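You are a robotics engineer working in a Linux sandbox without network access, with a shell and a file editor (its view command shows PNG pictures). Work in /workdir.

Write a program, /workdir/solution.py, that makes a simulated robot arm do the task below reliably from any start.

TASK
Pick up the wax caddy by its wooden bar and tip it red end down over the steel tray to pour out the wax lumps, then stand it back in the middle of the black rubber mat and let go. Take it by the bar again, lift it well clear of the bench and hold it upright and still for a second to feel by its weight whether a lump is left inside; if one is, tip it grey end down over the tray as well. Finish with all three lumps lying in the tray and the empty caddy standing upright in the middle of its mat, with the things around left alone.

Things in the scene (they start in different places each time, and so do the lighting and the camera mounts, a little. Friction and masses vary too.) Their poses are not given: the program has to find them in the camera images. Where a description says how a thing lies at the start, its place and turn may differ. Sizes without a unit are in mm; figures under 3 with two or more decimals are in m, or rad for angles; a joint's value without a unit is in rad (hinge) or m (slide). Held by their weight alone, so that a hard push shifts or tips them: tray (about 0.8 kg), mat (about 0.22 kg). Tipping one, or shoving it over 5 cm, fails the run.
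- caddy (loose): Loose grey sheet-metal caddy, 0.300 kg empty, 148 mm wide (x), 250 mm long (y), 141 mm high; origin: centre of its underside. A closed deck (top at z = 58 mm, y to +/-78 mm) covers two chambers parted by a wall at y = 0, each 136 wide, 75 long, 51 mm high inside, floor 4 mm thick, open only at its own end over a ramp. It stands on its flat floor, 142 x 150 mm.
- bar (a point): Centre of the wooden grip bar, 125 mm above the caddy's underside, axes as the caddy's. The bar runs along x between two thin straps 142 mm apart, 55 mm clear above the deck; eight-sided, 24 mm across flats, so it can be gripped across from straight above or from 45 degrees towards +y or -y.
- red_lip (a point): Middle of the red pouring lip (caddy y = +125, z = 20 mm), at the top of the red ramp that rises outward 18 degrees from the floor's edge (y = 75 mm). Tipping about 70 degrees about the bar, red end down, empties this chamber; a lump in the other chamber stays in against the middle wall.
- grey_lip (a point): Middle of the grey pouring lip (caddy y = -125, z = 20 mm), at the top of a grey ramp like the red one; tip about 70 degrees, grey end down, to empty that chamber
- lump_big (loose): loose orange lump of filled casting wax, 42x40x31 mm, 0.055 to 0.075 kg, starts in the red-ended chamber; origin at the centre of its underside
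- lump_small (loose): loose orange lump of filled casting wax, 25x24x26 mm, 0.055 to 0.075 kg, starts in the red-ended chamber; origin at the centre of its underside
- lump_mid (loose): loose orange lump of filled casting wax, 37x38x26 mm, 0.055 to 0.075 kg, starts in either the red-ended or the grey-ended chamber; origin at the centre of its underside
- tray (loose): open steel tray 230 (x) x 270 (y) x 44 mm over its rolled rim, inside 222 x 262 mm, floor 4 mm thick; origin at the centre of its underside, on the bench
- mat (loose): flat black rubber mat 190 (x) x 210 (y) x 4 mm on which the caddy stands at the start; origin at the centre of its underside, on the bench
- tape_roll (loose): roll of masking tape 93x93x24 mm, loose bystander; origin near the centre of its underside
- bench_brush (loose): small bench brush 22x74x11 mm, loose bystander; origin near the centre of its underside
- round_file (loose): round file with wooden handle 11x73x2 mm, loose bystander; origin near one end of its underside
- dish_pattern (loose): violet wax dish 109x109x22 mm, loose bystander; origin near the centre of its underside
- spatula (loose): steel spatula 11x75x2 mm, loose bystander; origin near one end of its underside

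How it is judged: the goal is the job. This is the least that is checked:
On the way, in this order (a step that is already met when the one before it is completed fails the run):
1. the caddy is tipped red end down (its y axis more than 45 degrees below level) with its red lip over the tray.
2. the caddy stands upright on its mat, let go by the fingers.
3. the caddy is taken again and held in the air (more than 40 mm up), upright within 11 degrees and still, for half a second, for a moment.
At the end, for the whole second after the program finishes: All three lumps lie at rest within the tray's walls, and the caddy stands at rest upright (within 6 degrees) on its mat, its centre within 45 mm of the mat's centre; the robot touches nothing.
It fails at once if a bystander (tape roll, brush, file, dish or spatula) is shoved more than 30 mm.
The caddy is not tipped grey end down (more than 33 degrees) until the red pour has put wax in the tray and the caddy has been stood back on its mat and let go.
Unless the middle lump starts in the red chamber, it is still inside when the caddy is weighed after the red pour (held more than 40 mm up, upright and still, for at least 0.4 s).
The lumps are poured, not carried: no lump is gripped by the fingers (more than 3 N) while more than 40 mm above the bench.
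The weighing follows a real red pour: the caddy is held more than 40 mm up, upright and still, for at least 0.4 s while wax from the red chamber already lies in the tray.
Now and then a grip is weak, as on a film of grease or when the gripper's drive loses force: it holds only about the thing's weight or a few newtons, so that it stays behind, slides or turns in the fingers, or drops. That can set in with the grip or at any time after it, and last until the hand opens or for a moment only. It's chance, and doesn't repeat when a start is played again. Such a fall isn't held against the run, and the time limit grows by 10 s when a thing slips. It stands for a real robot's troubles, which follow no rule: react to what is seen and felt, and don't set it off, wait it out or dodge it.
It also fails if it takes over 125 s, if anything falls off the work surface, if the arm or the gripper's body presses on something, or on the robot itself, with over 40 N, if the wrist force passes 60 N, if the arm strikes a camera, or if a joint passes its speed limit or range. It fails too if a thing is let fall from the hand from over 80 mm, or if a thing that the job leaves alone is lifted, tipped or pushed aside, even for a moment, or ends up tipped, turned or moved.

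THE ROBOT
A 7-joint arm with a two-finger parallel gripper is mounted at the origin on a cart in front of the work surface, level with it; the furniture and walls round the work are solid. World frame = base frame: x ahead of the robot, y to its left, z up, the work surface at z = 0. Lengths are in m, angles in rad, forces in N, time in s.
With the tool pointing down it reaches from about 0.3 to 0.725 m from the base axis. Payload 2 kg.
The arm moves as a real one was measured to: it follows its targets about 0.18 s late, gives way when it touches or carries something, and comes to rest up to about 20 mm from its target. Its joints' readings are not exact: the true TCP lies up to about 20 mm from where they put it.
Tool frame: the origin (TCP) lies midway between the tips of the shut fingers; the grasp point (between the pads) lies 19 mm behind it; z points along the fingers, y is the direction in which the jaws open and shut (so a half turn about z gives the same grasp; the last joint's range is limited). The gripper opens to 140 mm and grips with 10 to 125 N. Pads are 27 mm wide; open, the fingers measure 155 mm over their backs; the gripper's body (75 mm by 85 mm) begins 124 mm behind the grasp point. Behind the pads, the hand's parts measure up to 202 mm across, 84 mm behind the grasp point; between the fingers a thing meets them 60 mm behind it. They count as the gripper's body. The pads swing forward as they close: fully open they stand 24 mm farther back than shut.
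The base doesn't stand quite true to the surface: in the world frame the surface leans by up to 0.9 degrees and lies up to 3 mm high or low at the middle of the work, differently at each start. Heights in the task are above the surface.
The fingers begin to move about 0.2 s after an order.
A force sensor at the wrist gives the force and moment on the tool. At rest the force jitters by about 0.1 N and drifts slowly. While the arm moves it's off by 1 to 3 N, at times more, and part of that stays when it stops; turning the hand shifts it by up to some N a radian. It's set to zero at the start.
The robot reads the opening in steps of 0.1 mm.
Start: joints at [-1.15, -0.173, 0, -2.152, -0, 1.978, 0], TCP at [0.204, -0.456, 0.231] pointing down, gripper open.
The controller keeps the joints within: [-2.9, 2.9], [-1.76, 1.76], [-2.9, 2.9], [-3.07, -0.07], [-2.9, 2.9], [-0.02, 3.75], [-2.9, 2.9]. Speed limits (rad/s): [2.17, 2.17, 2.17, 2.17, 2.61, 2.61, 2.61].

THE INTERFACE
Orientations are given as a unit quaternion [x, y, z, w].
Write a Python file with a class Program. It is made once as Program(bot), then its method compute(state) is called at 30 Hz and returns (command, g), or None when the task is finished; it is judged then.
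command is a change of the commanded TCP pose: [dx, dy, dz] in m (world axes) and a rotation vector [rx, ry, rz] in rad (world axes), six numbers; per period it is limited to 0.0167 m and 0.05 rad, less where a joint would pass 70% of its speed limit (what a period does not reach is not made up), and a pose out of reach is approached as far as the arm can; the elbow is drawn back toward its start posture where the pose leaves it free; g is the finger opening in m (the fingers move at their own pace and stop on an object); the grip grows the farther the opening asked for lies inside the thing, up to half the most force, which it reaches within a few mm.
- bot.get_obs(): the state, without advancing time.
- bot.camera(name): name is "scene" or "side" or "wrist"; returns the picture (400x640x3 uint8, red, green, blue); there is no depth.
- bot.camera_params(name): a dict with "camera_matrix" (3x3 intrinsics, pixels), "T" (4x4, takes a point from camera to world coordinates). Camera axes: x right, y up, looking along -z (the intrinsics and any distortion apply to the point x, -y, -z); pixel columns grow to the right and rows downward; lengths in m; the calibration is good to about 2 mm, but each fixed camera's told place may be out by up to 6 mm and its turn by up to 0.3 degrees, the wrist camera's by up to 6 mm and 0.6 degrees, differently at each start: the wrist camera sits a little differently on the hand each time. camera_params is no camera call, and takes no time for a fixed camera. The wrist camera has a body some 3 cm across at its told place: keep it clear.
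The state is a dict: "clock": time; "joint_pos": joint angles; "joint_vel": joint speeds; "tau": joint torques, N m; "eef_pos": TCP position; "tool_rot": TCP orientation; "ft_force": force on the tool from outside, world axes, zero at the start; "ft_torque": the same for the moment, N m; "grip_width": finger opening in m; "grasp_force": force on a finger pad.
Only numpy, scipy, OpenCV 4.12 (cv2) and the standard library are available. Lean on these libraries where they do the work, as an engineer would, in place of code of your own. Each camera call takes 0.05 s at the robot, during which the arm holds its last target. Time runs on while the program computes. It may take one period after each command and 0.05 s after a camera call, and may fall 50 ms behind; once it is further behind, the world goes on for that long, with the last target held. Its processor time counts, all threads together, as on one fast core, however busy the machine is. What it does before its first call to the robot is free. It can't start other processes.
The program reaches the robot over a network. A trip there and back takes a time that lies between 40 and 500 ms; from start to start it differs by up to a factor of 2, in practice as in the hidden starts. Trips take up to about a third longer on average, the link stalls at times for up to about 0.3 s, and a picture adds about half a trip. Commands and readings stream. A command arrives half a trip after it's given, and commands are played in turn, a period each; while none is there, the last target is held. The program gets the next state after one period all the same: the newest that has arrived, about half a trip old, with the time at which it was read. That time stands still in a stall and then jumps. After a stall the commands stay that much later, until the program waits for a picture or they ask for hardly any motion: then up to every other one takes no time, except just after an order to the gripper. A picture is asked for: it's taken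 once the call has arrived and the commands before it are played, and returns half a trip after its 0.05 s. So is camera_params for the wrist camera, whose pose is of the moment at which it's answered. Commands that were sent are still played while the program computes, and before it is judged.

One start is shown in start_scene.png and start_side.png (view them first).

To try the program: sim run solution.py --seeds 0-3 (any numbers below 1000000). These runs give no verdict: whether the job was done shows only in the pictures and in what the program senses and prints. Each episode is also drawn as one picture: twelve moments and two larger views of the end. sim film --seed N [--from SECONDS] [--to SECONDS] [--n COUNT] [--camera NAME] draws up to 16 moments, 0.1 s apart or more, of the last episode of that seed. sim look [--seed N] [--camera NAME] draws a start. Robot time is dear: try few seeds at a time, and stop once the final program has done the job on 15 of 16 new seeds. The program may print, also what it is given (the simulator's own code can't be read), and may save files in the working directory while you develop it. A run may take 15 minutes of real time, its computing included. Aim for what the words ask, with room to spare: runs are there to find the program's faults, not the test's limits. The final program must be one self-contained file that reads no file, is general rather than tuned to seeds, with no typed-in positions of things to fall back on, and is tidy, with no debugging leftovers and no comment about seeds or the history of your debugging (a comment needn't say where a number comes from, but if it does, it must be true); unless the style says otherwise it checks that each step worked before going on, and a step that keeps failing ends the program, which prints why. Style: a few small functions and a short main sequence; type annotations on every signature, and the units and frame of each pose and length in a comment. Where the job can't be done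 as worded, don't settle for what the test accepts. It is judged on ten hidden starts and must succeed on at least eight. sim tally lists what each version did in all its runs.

View /workdir/start_scene.png

View /workdir/start_side.png

```bash
cd /workdir; ls -la; sim --help; sim run --help; sim look --help; sim film --help; nproc; python3 -c "import sys,scipy,cv2;print(sys.version,scipy.__version__,cv2.__version__)"; pip list 2>/dev/null
```

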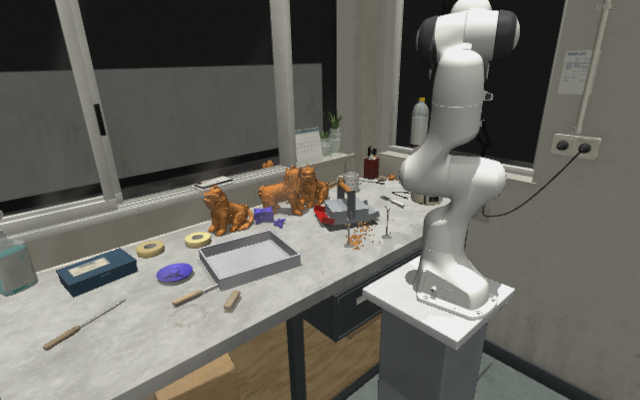

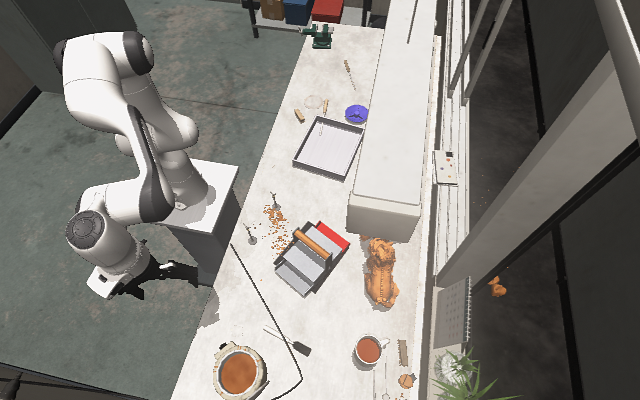

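```text
total 692
drwxr-xr-x  3 agent agent   4096 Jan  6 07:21 .
drwxr-xr-x 23 root  root    4096 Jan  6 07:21 ..
drwxr-xr-x  2 agent agent   4096 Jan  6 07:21 pics
-rw-r--r--  1 agent agent 324031 Jan  1  1970 start_scene.png
-rw-r--r--  1 agent agent 365853 Jan  1  1970 start_side.png
usage: sim [-h] {run,look,film,tally} ...

positional arguments:
  {run,look,film,tally}

options:
  -h, --help            show this help message and exit
usage: sim run [-h] [--seeds SEEDS] [--film] program

positional arguments:
  program

options:
  -h, --help     show this help message and exit
  --seeds SEEDS
  --film
usage: sim look [-h] [--seed SEED] [--camera CAMERA]

options:
  -h, --help       show this help message and exit
  --seed SEED
  --camera CAMERA
usage: sim film [-h] [--seed SEED] [--from START] [--to STOP] [--n N]
                [--camera CAMERA]

options:
  -h, --help       show this help message and exit
  --seed SEED
  --from START
  --to STOP
  --n N
  --camera CAMERA
4
3.13.15 (main, Aug  5 2026, 12:25:43) [GCC 15.3.0] 1.16.1 4.12.0
```

```bash
cd /workdir; cat > probe.py <<'E'
import numpy as np, cv2, pickle, os, glob
class Program:
    def __init__(s,bot):
        s.bot=bot
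        d={}
        for n in ("scene","side","wrist"):
            d[n]=(bot.camera(n),bot.camera_params(n))
        d['obs']=bot.get_obs()
        np.set_printoptions(precision=4,suppress=True)
        for n in ("scene","side","wrist"): print(n,d[n][1])
        print(d['obs'])
        k=len(glob.glob('data/p*.pkl'))
        pickle.dump(d,open(f'data/p{k}_{os.getpid()}.pkl','wb'))
    def compute(s,st): return None
E
mkdir -p data; time sim run probe.py --seeds 0-1; ls data pics; sim look --seed 2 --camera side
```

```text
seed 0: ran (2.84 s)
  peaks (forces smoothed over 0.04 s; joint_speed as a share of its limit): {'wrist_N': 0.05, 'joint_speed': 0.0}
  printed:
    scene {'camera_matrix': array([[366.9947,   0.    , 311.2492],
           [  0.    , 366.9947, 207.1925],
           [  0.    ,   0.    ,   1.    ]]), 'T': array([[-0.6729,  0.2507, -0.696 , -0.4458],
           [-0.7391, -0.268 ,  0.618 ,  0.8512],
           [-0.0316,  0.9302,  0.3656,  0.5952],
           [ 0.    ,  0.    ,  0.    ,  1.    ]])}
    side {'camera_matrix': array([[361.0313,   0.    , 321.6592],
           [  0.    , 361.0313, 196.4998],
           [  0.    ,   0.    ,   1.    ]]), 'T': array([[ 0.9685, -0.2045,  0.1421,  0.7005],
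           [ 0.2488,  0.8208, -0.5142, -0.6565],
           [-0.0115,  0.5334,  0.8458,  1.2093],
           [ 0.    ,  0.    ,  0.    ,  1.    ]])}
    wrist {'camera_matrix': array([[290.6177,   0.    , 316.2902],
           [  0.    , 290.6177, 198.2757],
           [  0.    ,   0.    ,   1.    ]]), 'T': array([[ 0.9124, -0.4006, -0.0841,  0.1669],
           [ 0.4093,  0.8929,  0.1875, -0.3977],
           [-0.    , -0.2055,  0.9787,  0.4528],
           [ 0.    ,  0.    ,  0.    ,  1.    ]])}
    {'clock': 1.4083, 'joint_pos': array([-1.15  , -0.1678,  0.    , -2.1511,  0.    ,  1.9785, -0.    ]), 'joint_vel': array([-0.0012,  0.0001, -0.0006, -0.0012, -0.0022, -0.0008, -0.0009]), 'tau': array([ -0.0794, -26.2343,  -0.3062,  24.2937,   0.6452,   2.6518,
            -0.0301]), 'eef_pos': array([ 0.2041, -0.4562,  0.2287]), 'tool_rot': array([ 0.8392, -0.5438, -0.002 , -0.0013]), 'ft_force': array([ 0.1512,  0.0087, -0.006 ]), 'ft_torque': array([-0.0034, -0.0005,  0.0011]), 'grasp_force': 0.0, 'grip_width': 0.139932}
seed 1: ran (3.18 s)
  peaks (forces smoothed over 0.04 s; joint_speed as a share of its limit): {'wrist_N': 0.06, 'joint_speed': 0.0}
  printed:
    scene {'camera_matrix': array([[366.9947,   0.    , 311.2492],
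           [  0.    , 366.9947, 207.1925],
           [  0.    ,   0.    ,   1.    ]]), 'T': array([[-0.6497,  0.2833, -0.7054, -0.4224],
           [-0.7602, -0.2377,  0.6047,  0.875 ],
           [ 0.0037,  0.9291,  0.3698,  0.5991],
           [ 0.    ,  0.    ,  0.    ,  1.    ]])}
    side {'camera_matrix': array([[361.0313,   0.    , 321.6592],
           [  0.    , 361.0313, 196.4998],
           [  0.    ,   0.    ,   1.    ]]), 'T': array([[ 0.9585, -0.2352,  0.161 ,  0.7331],
           [ 0.2843,  0.8272, -0.4846, -0.6403],
           [-0.0192,  0.5103,  0.8598,  1.2335],
           [ 0.    ,  0.    ,  0.    ,  1.    ]])}
    wrist {'camera_matrix': array([[290.6177,   0.    , 316.2902],
           [  0.    , 290.6177, 198.2757],
           [  0.    ,   0.    ,   1.    ]]), 'T': array([[ 0.9124, -0.4006, -0.0841,  0.1669],
           [ 0.4093,  0.8929,  0.1875, -0.3977],
           [ 0.    , -0.2055,  0.9787,  0.4528],
           [ 0.    ,  0.    ,  0.    ,  1.    ]])}
    {'clock': 1.7417, 'joint_pos': array([-1.15  , -0.1678, -0.    , -2.1511, -0.    ,  1.9785, -0.    ]), 'joint_vel': array([0.0002, 0.002 , 0.0002, 0.0015, 0.002 , 0.    , 0.0021]), 'tau': array([  0.3107, -26.338 ,   0.1519,  24.27  ,   0.6683,   2.6502,
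            -0.0289]), 'eef_pos': array([ 0.2041, -0.4562,  0.2287]), 'tool_rot': array([ 0.8392, -0.5438, -0.002 , -0.0013]), 'ft_force': array([-0.0852, -0.0386,  0.0359]), 'ft_torque': array([ 0.0038, -0.0009, -0.01  ]), 'grasp_force': 0.0, 'grip_width': 0.139932}
2 run
data:
p0_870.pkl
p1_871.pkl

pics:
picture: /workdir/pics/look_1.png

real	0m13.926s
user	0m0.047s
sys	0m0.004s
```

```bash
cd /workdir; for s in 3 4 5 6 7 8 9 10; do sim look --seed $s --camera side; done; for s in 3 4 5 6; do sim look --seed $s --camera scene; done; ls pics; python3 -c "
import pickle,cv2,numpy as np,glob
R=[]
for f in sorted(glob.glob('data/p*.pkl')):
    d=pickle.load(open(f,'rb')); R.append(np.hstack([d[n][0][...,::-1] for n in ('scene','side','wrist')]))
cv2.imwrite('a.png',np.vstack(R))
print(cv2.imread('pics/look_2.png').shape)
"
```

View /workdir/a.png

```text
picture: /workdir/pics/look_2.png
picture: /workdir/pics/look_3.png
picture: /workdir/pics/look_4.png
picture: /workdir/pics/look_5.png
picture: /workdir/pics/look_6.png
picture: /workdir/pics/look_7.png
picture: /workdir/pics/look_8.png
picture: /workdir/pics/look_9.png
picture: /workdir/pics/look_10.png
picture: /workdir/pics/look_11.png
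picture: /workdir/pics/look_12.png
picture: /workdir/pics/look_13.png
look_1.png
look_10.png
look_11.png
look_12.png
look_13.png
look_2.png
look_3.png
look_4.png
look_5.png
look_6.png
look_7.png
look_8.png
look_9.png
(400, 640, 3)
```

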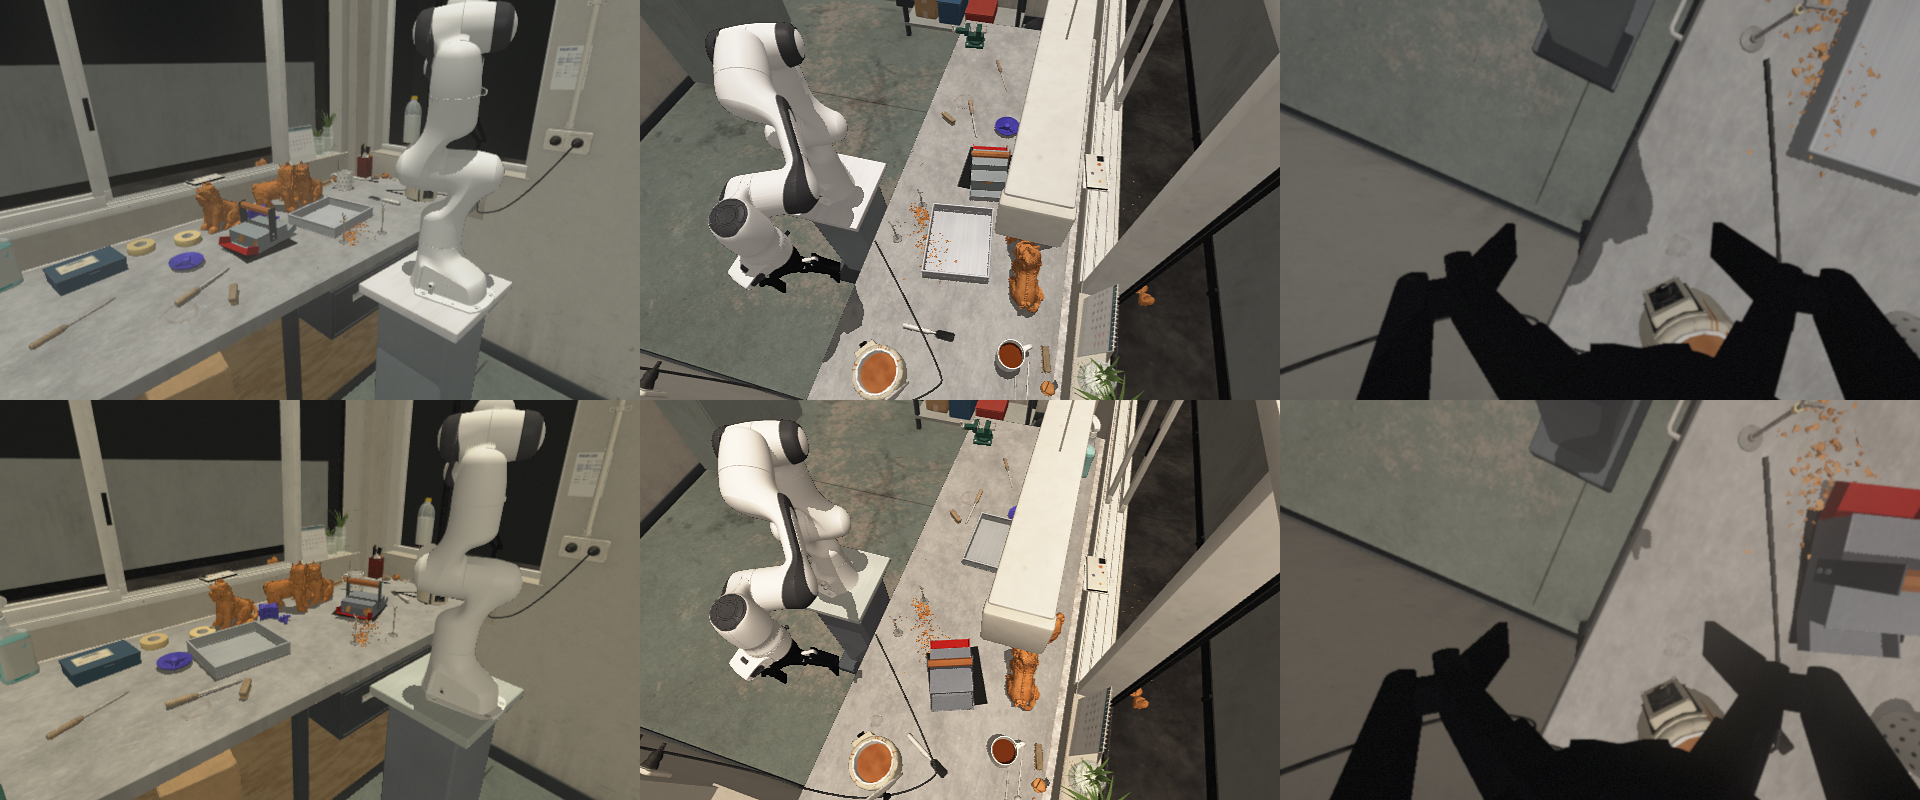

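```bash
cd /workdir; python3 -c "
import cv2,numpy as np
I=[cv2.resize(cv2.imread(f'pics/look_{i}.png')[40:360,200:440],None,fx=2,fy=2,interpolation=cv2.INTER_CUBIC) for i in range(2,10)]
cv2.imwrite('a.png',np.vstack([np.hstack(I[:4]),np.hstack(I[4:])]))
I=[cv2.resize(cv2.imread(f'pics/look_{i}.png')[140:330,130:450],None,fx=3,fy=3,interpolation=cv2.INTER_CUBIC) for i in range(10,14)]
cv2.imwrite('b.png',np.vstack([np.hstack(I[:2]),np.hstack(I[2:])]))
"
```

View /workdir/a.png

View /workdir/b.png

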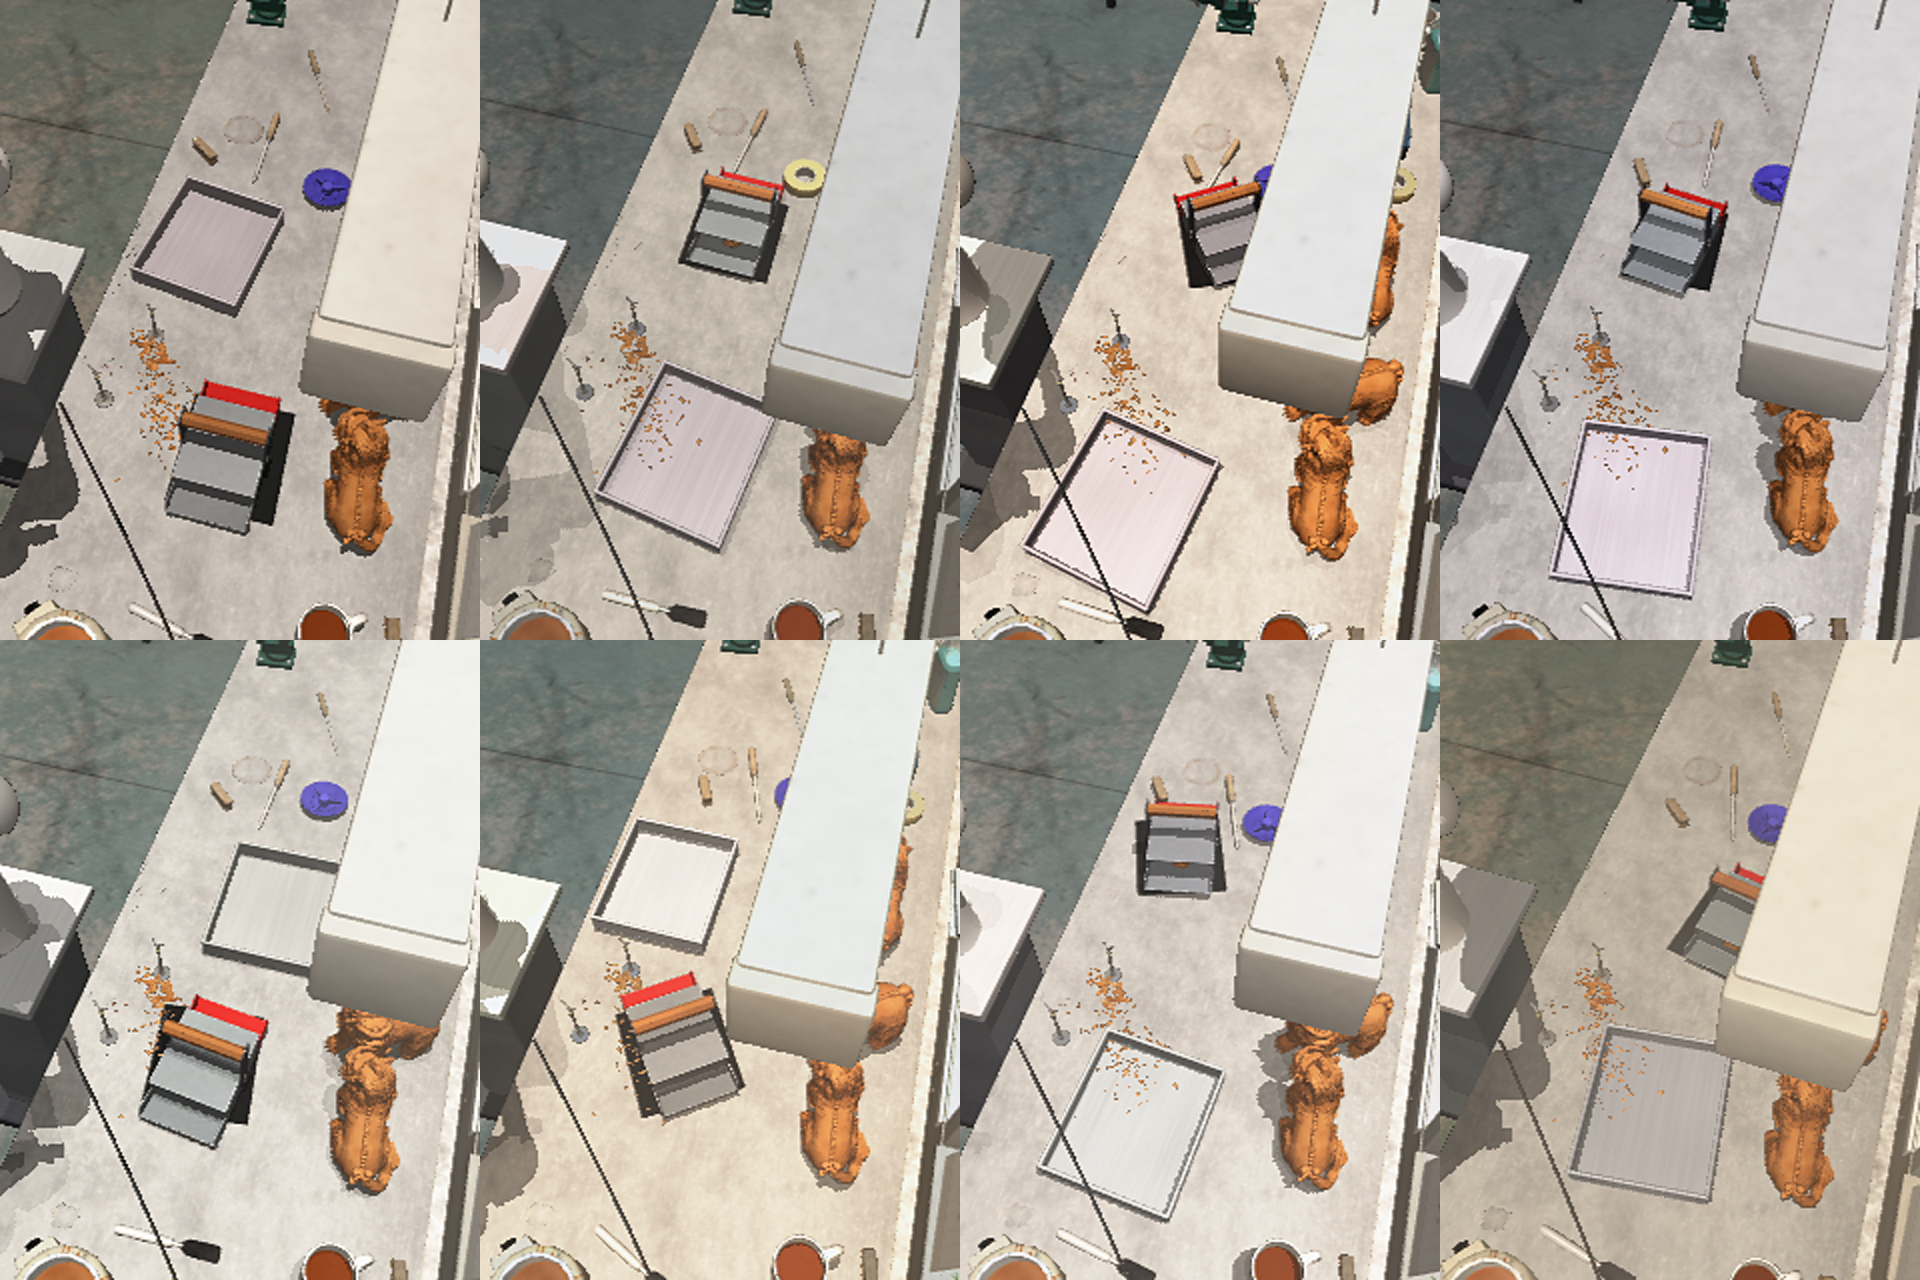

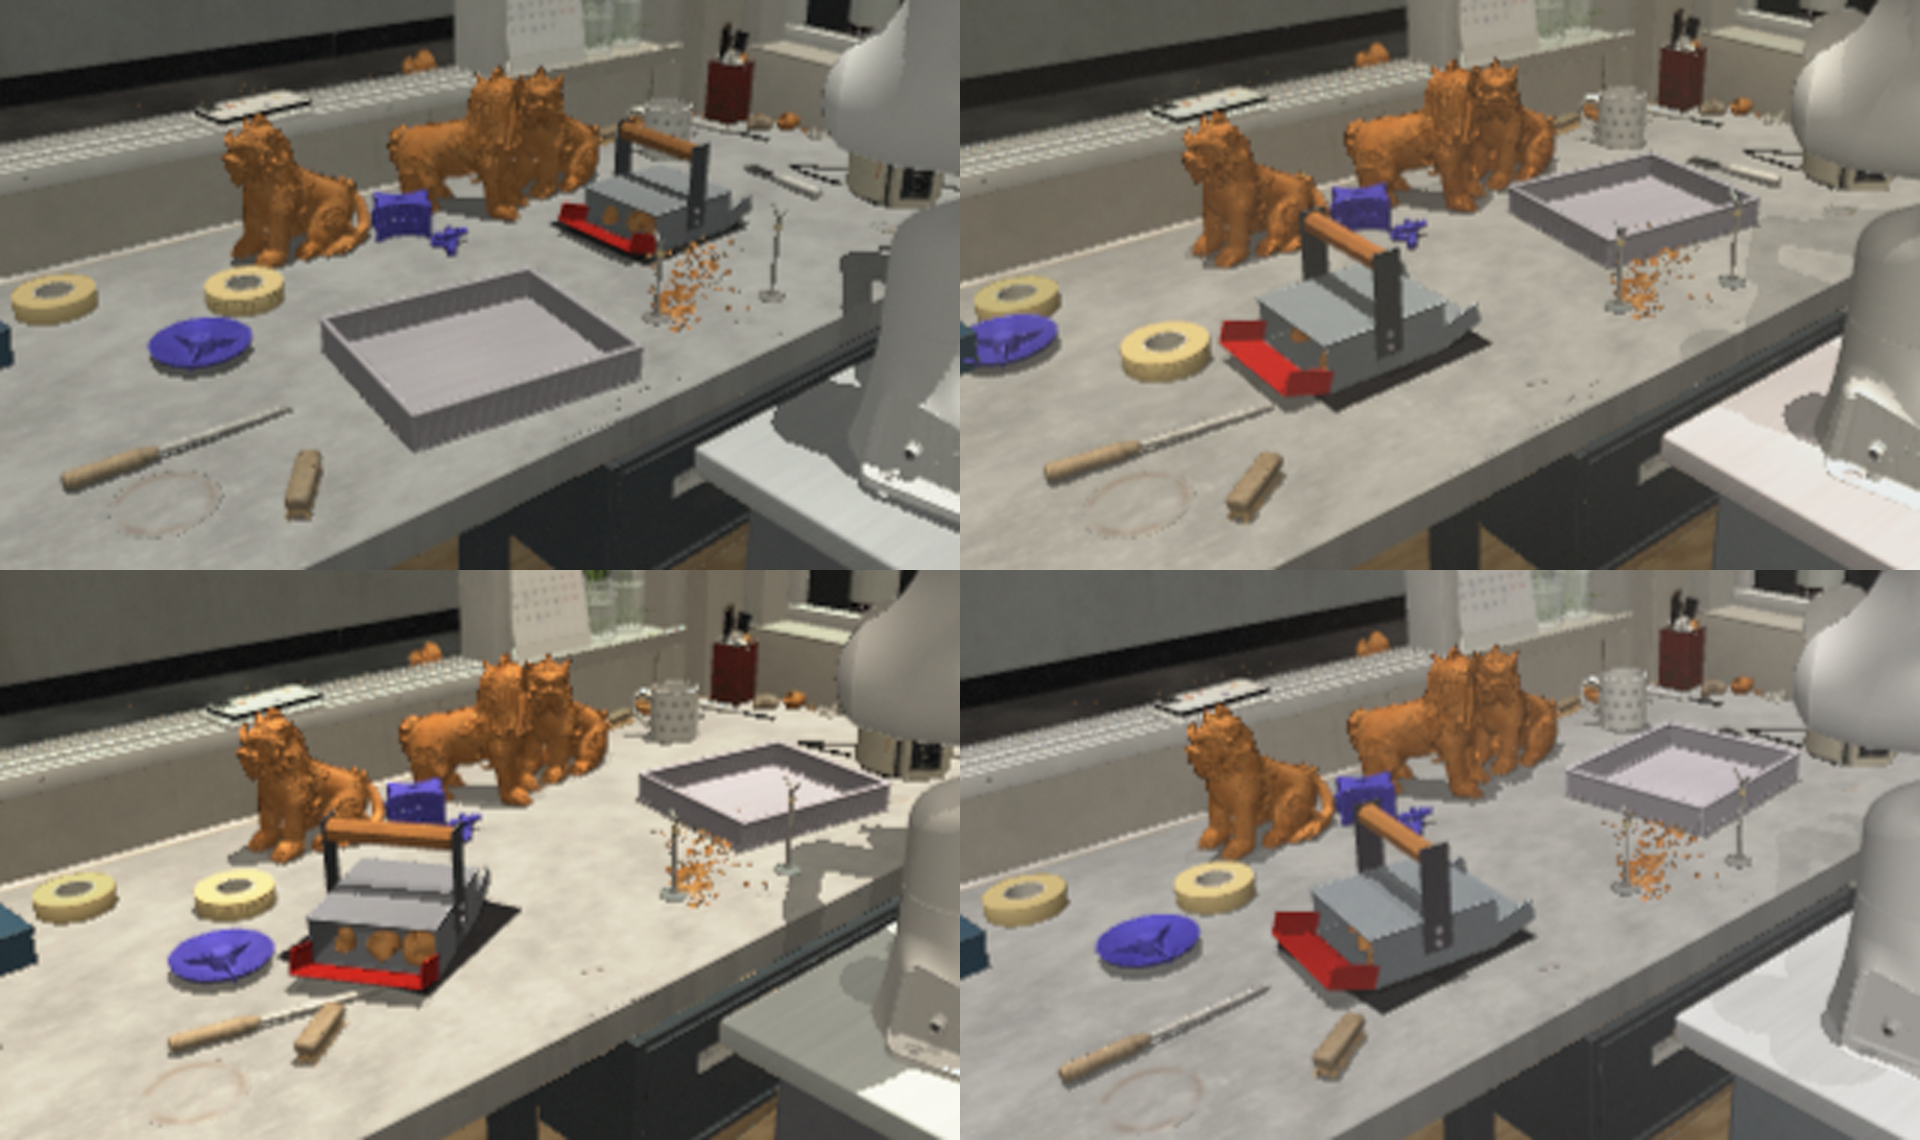

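```bash
cd /workdir; cat > kin.py <<'E'
import numpy as np
from scipy.spatial.transform import Rotation as Ro
DH=[(0,.333,0),(0,0,-np.pi/2),(0,.316,np.pi/2),(.0825,0,np.pi/2),(-.0825,.384,-np.pi/2),(0,0,np.pi/2),(.088,0,np.pi/2)]
def frames(q):
    T=np.eye(4);F=[]
    for (a,d,al),t in zip(DH,q):
        ca,sa,c,s=np.cos(al),np.sin(al),np.cos(t),np.sin(t)
        T=T@np.array([[c,-s,0,a],[s*ca,c*ca,-sa,-d*sa],[s*sa,c*sa,ca,d*ca],[0,0,0,1]]);F.append(T)
    return F
E
python3 -c "
from kin import *
import pickle,glob,cv2
np.set_printoptions(precision=4,suppress=True)
D=[pickle.load(open(f,'rb')) for f in sorted(glob.glob('data/p*.pkl'))]
o=D[0]['obs'];F=frames(o['joint_pos'])[-1]
T=np.eye(4);T[:3,:3]=Ro.from_quat(o['tool_rot']).as_matrix();T[:3,3]=o['eef_pos']
print(np.linalg.inv(F)@T);print(np.linalg.inv(T)@D[0]['wrist'][1]['T'])
def ray(p,uv):
    K=p['camera_matrix'];d=np.array([(uv[0]-K[0,2])/K[0,0],-(uv[1]-K[1,2])/K[1,1],-1]);return p['T'][:3,3],p['T'][:3,:3]@d
for z in (.5,.6,.7,.8,.9):
  print(z,[ (lambda c,d:c+d*(z-c[2])/d[2])(*ray(D[i]['side'][1],uv)) for i,uv in ((0,(357,229)),(1,(341,237)),(0,(365,190)),(1,(349,198)))])
for x in ((310,150),):pass
for uv in ((385,245),(371,275),(395,310)):
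  print((lambda c,d:c+d*(.1-c[2])/d[2])(*ray(D[0]['side'][1],uv)))
for uv in ((281,214),(257,240),(238,360)):
  print((lambda c,d:c+d*(.0-c[2])/d[2])(*ray(D[0]['side'][1],uv)))
"
```

```text
[[ 1.      0.      0.      0.    ]
 [-0.      1.     -0.     -0.    ]
 [-0.      0.      1.      0.3509]
 [ 0.      0.      0.      1.    ]]
[[-0.0009 -0.9777 -0.2102 -0.0697]
 [-1.      0.0009  0.0002  0.0101]
 [ 0.      0.2102 -0.9777 -0.2238]
 [ 0.      0.      0.      1.    ]]
0.5 [array([ 0.6776, -0.2881,  0.5   ]), array([ 0.6666, -0.3151,  0.5   ]), array([ 0.6755, -0.1832,  0.5   ]), array([ 0.6589, -0.2132,  0.5   ])]
0.6 [array([ 0.6808, -0.3401,  0.6   ]), array([ 0.6757, -0.3594,  0.6   ]), array([ 0.679 , -0.2499,  0.6   ]), array([ 0.669 , -0.2714,  0.6   ])]
0.7 [array([ 0.684, -0.392,  0.7  ]), array([ 0.6847, -0.4038,  0.7   ]), array([ 0.6825, -0.3166,  0.7   ]), array([ 0.6791, -0.3297,  0.7   ])]
0.8 [array([ 0.6873, -0.4439,  0.8   ]), array([ 0.6938, -0.4481,  0.8   ]), array([ 0.686 , -0.3833,  0.8   ]), array([ 0.6892, -0.3879,  0.8   ])]
0.9 [array([ 0.6905, -0.4958,  0.9   ]), array([ 0.7029, -0.4925,  0.9   ]), array([ 0.6896, -0.4501,  0.9   ]), array([ 0.6993, -0.4461,  0.9   ])]
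[ 0.7672 -0.1164  0.1   ]
[ 0.7404 -0.2307  0.1   ]
[ 0.8303 -0.3215  0.1   ]
[ 0.3652 -0.0362  0.    ]
[ 0.313  -0.1627  0.    ]
[ 0.3951 -0.5619  0.    ]
```

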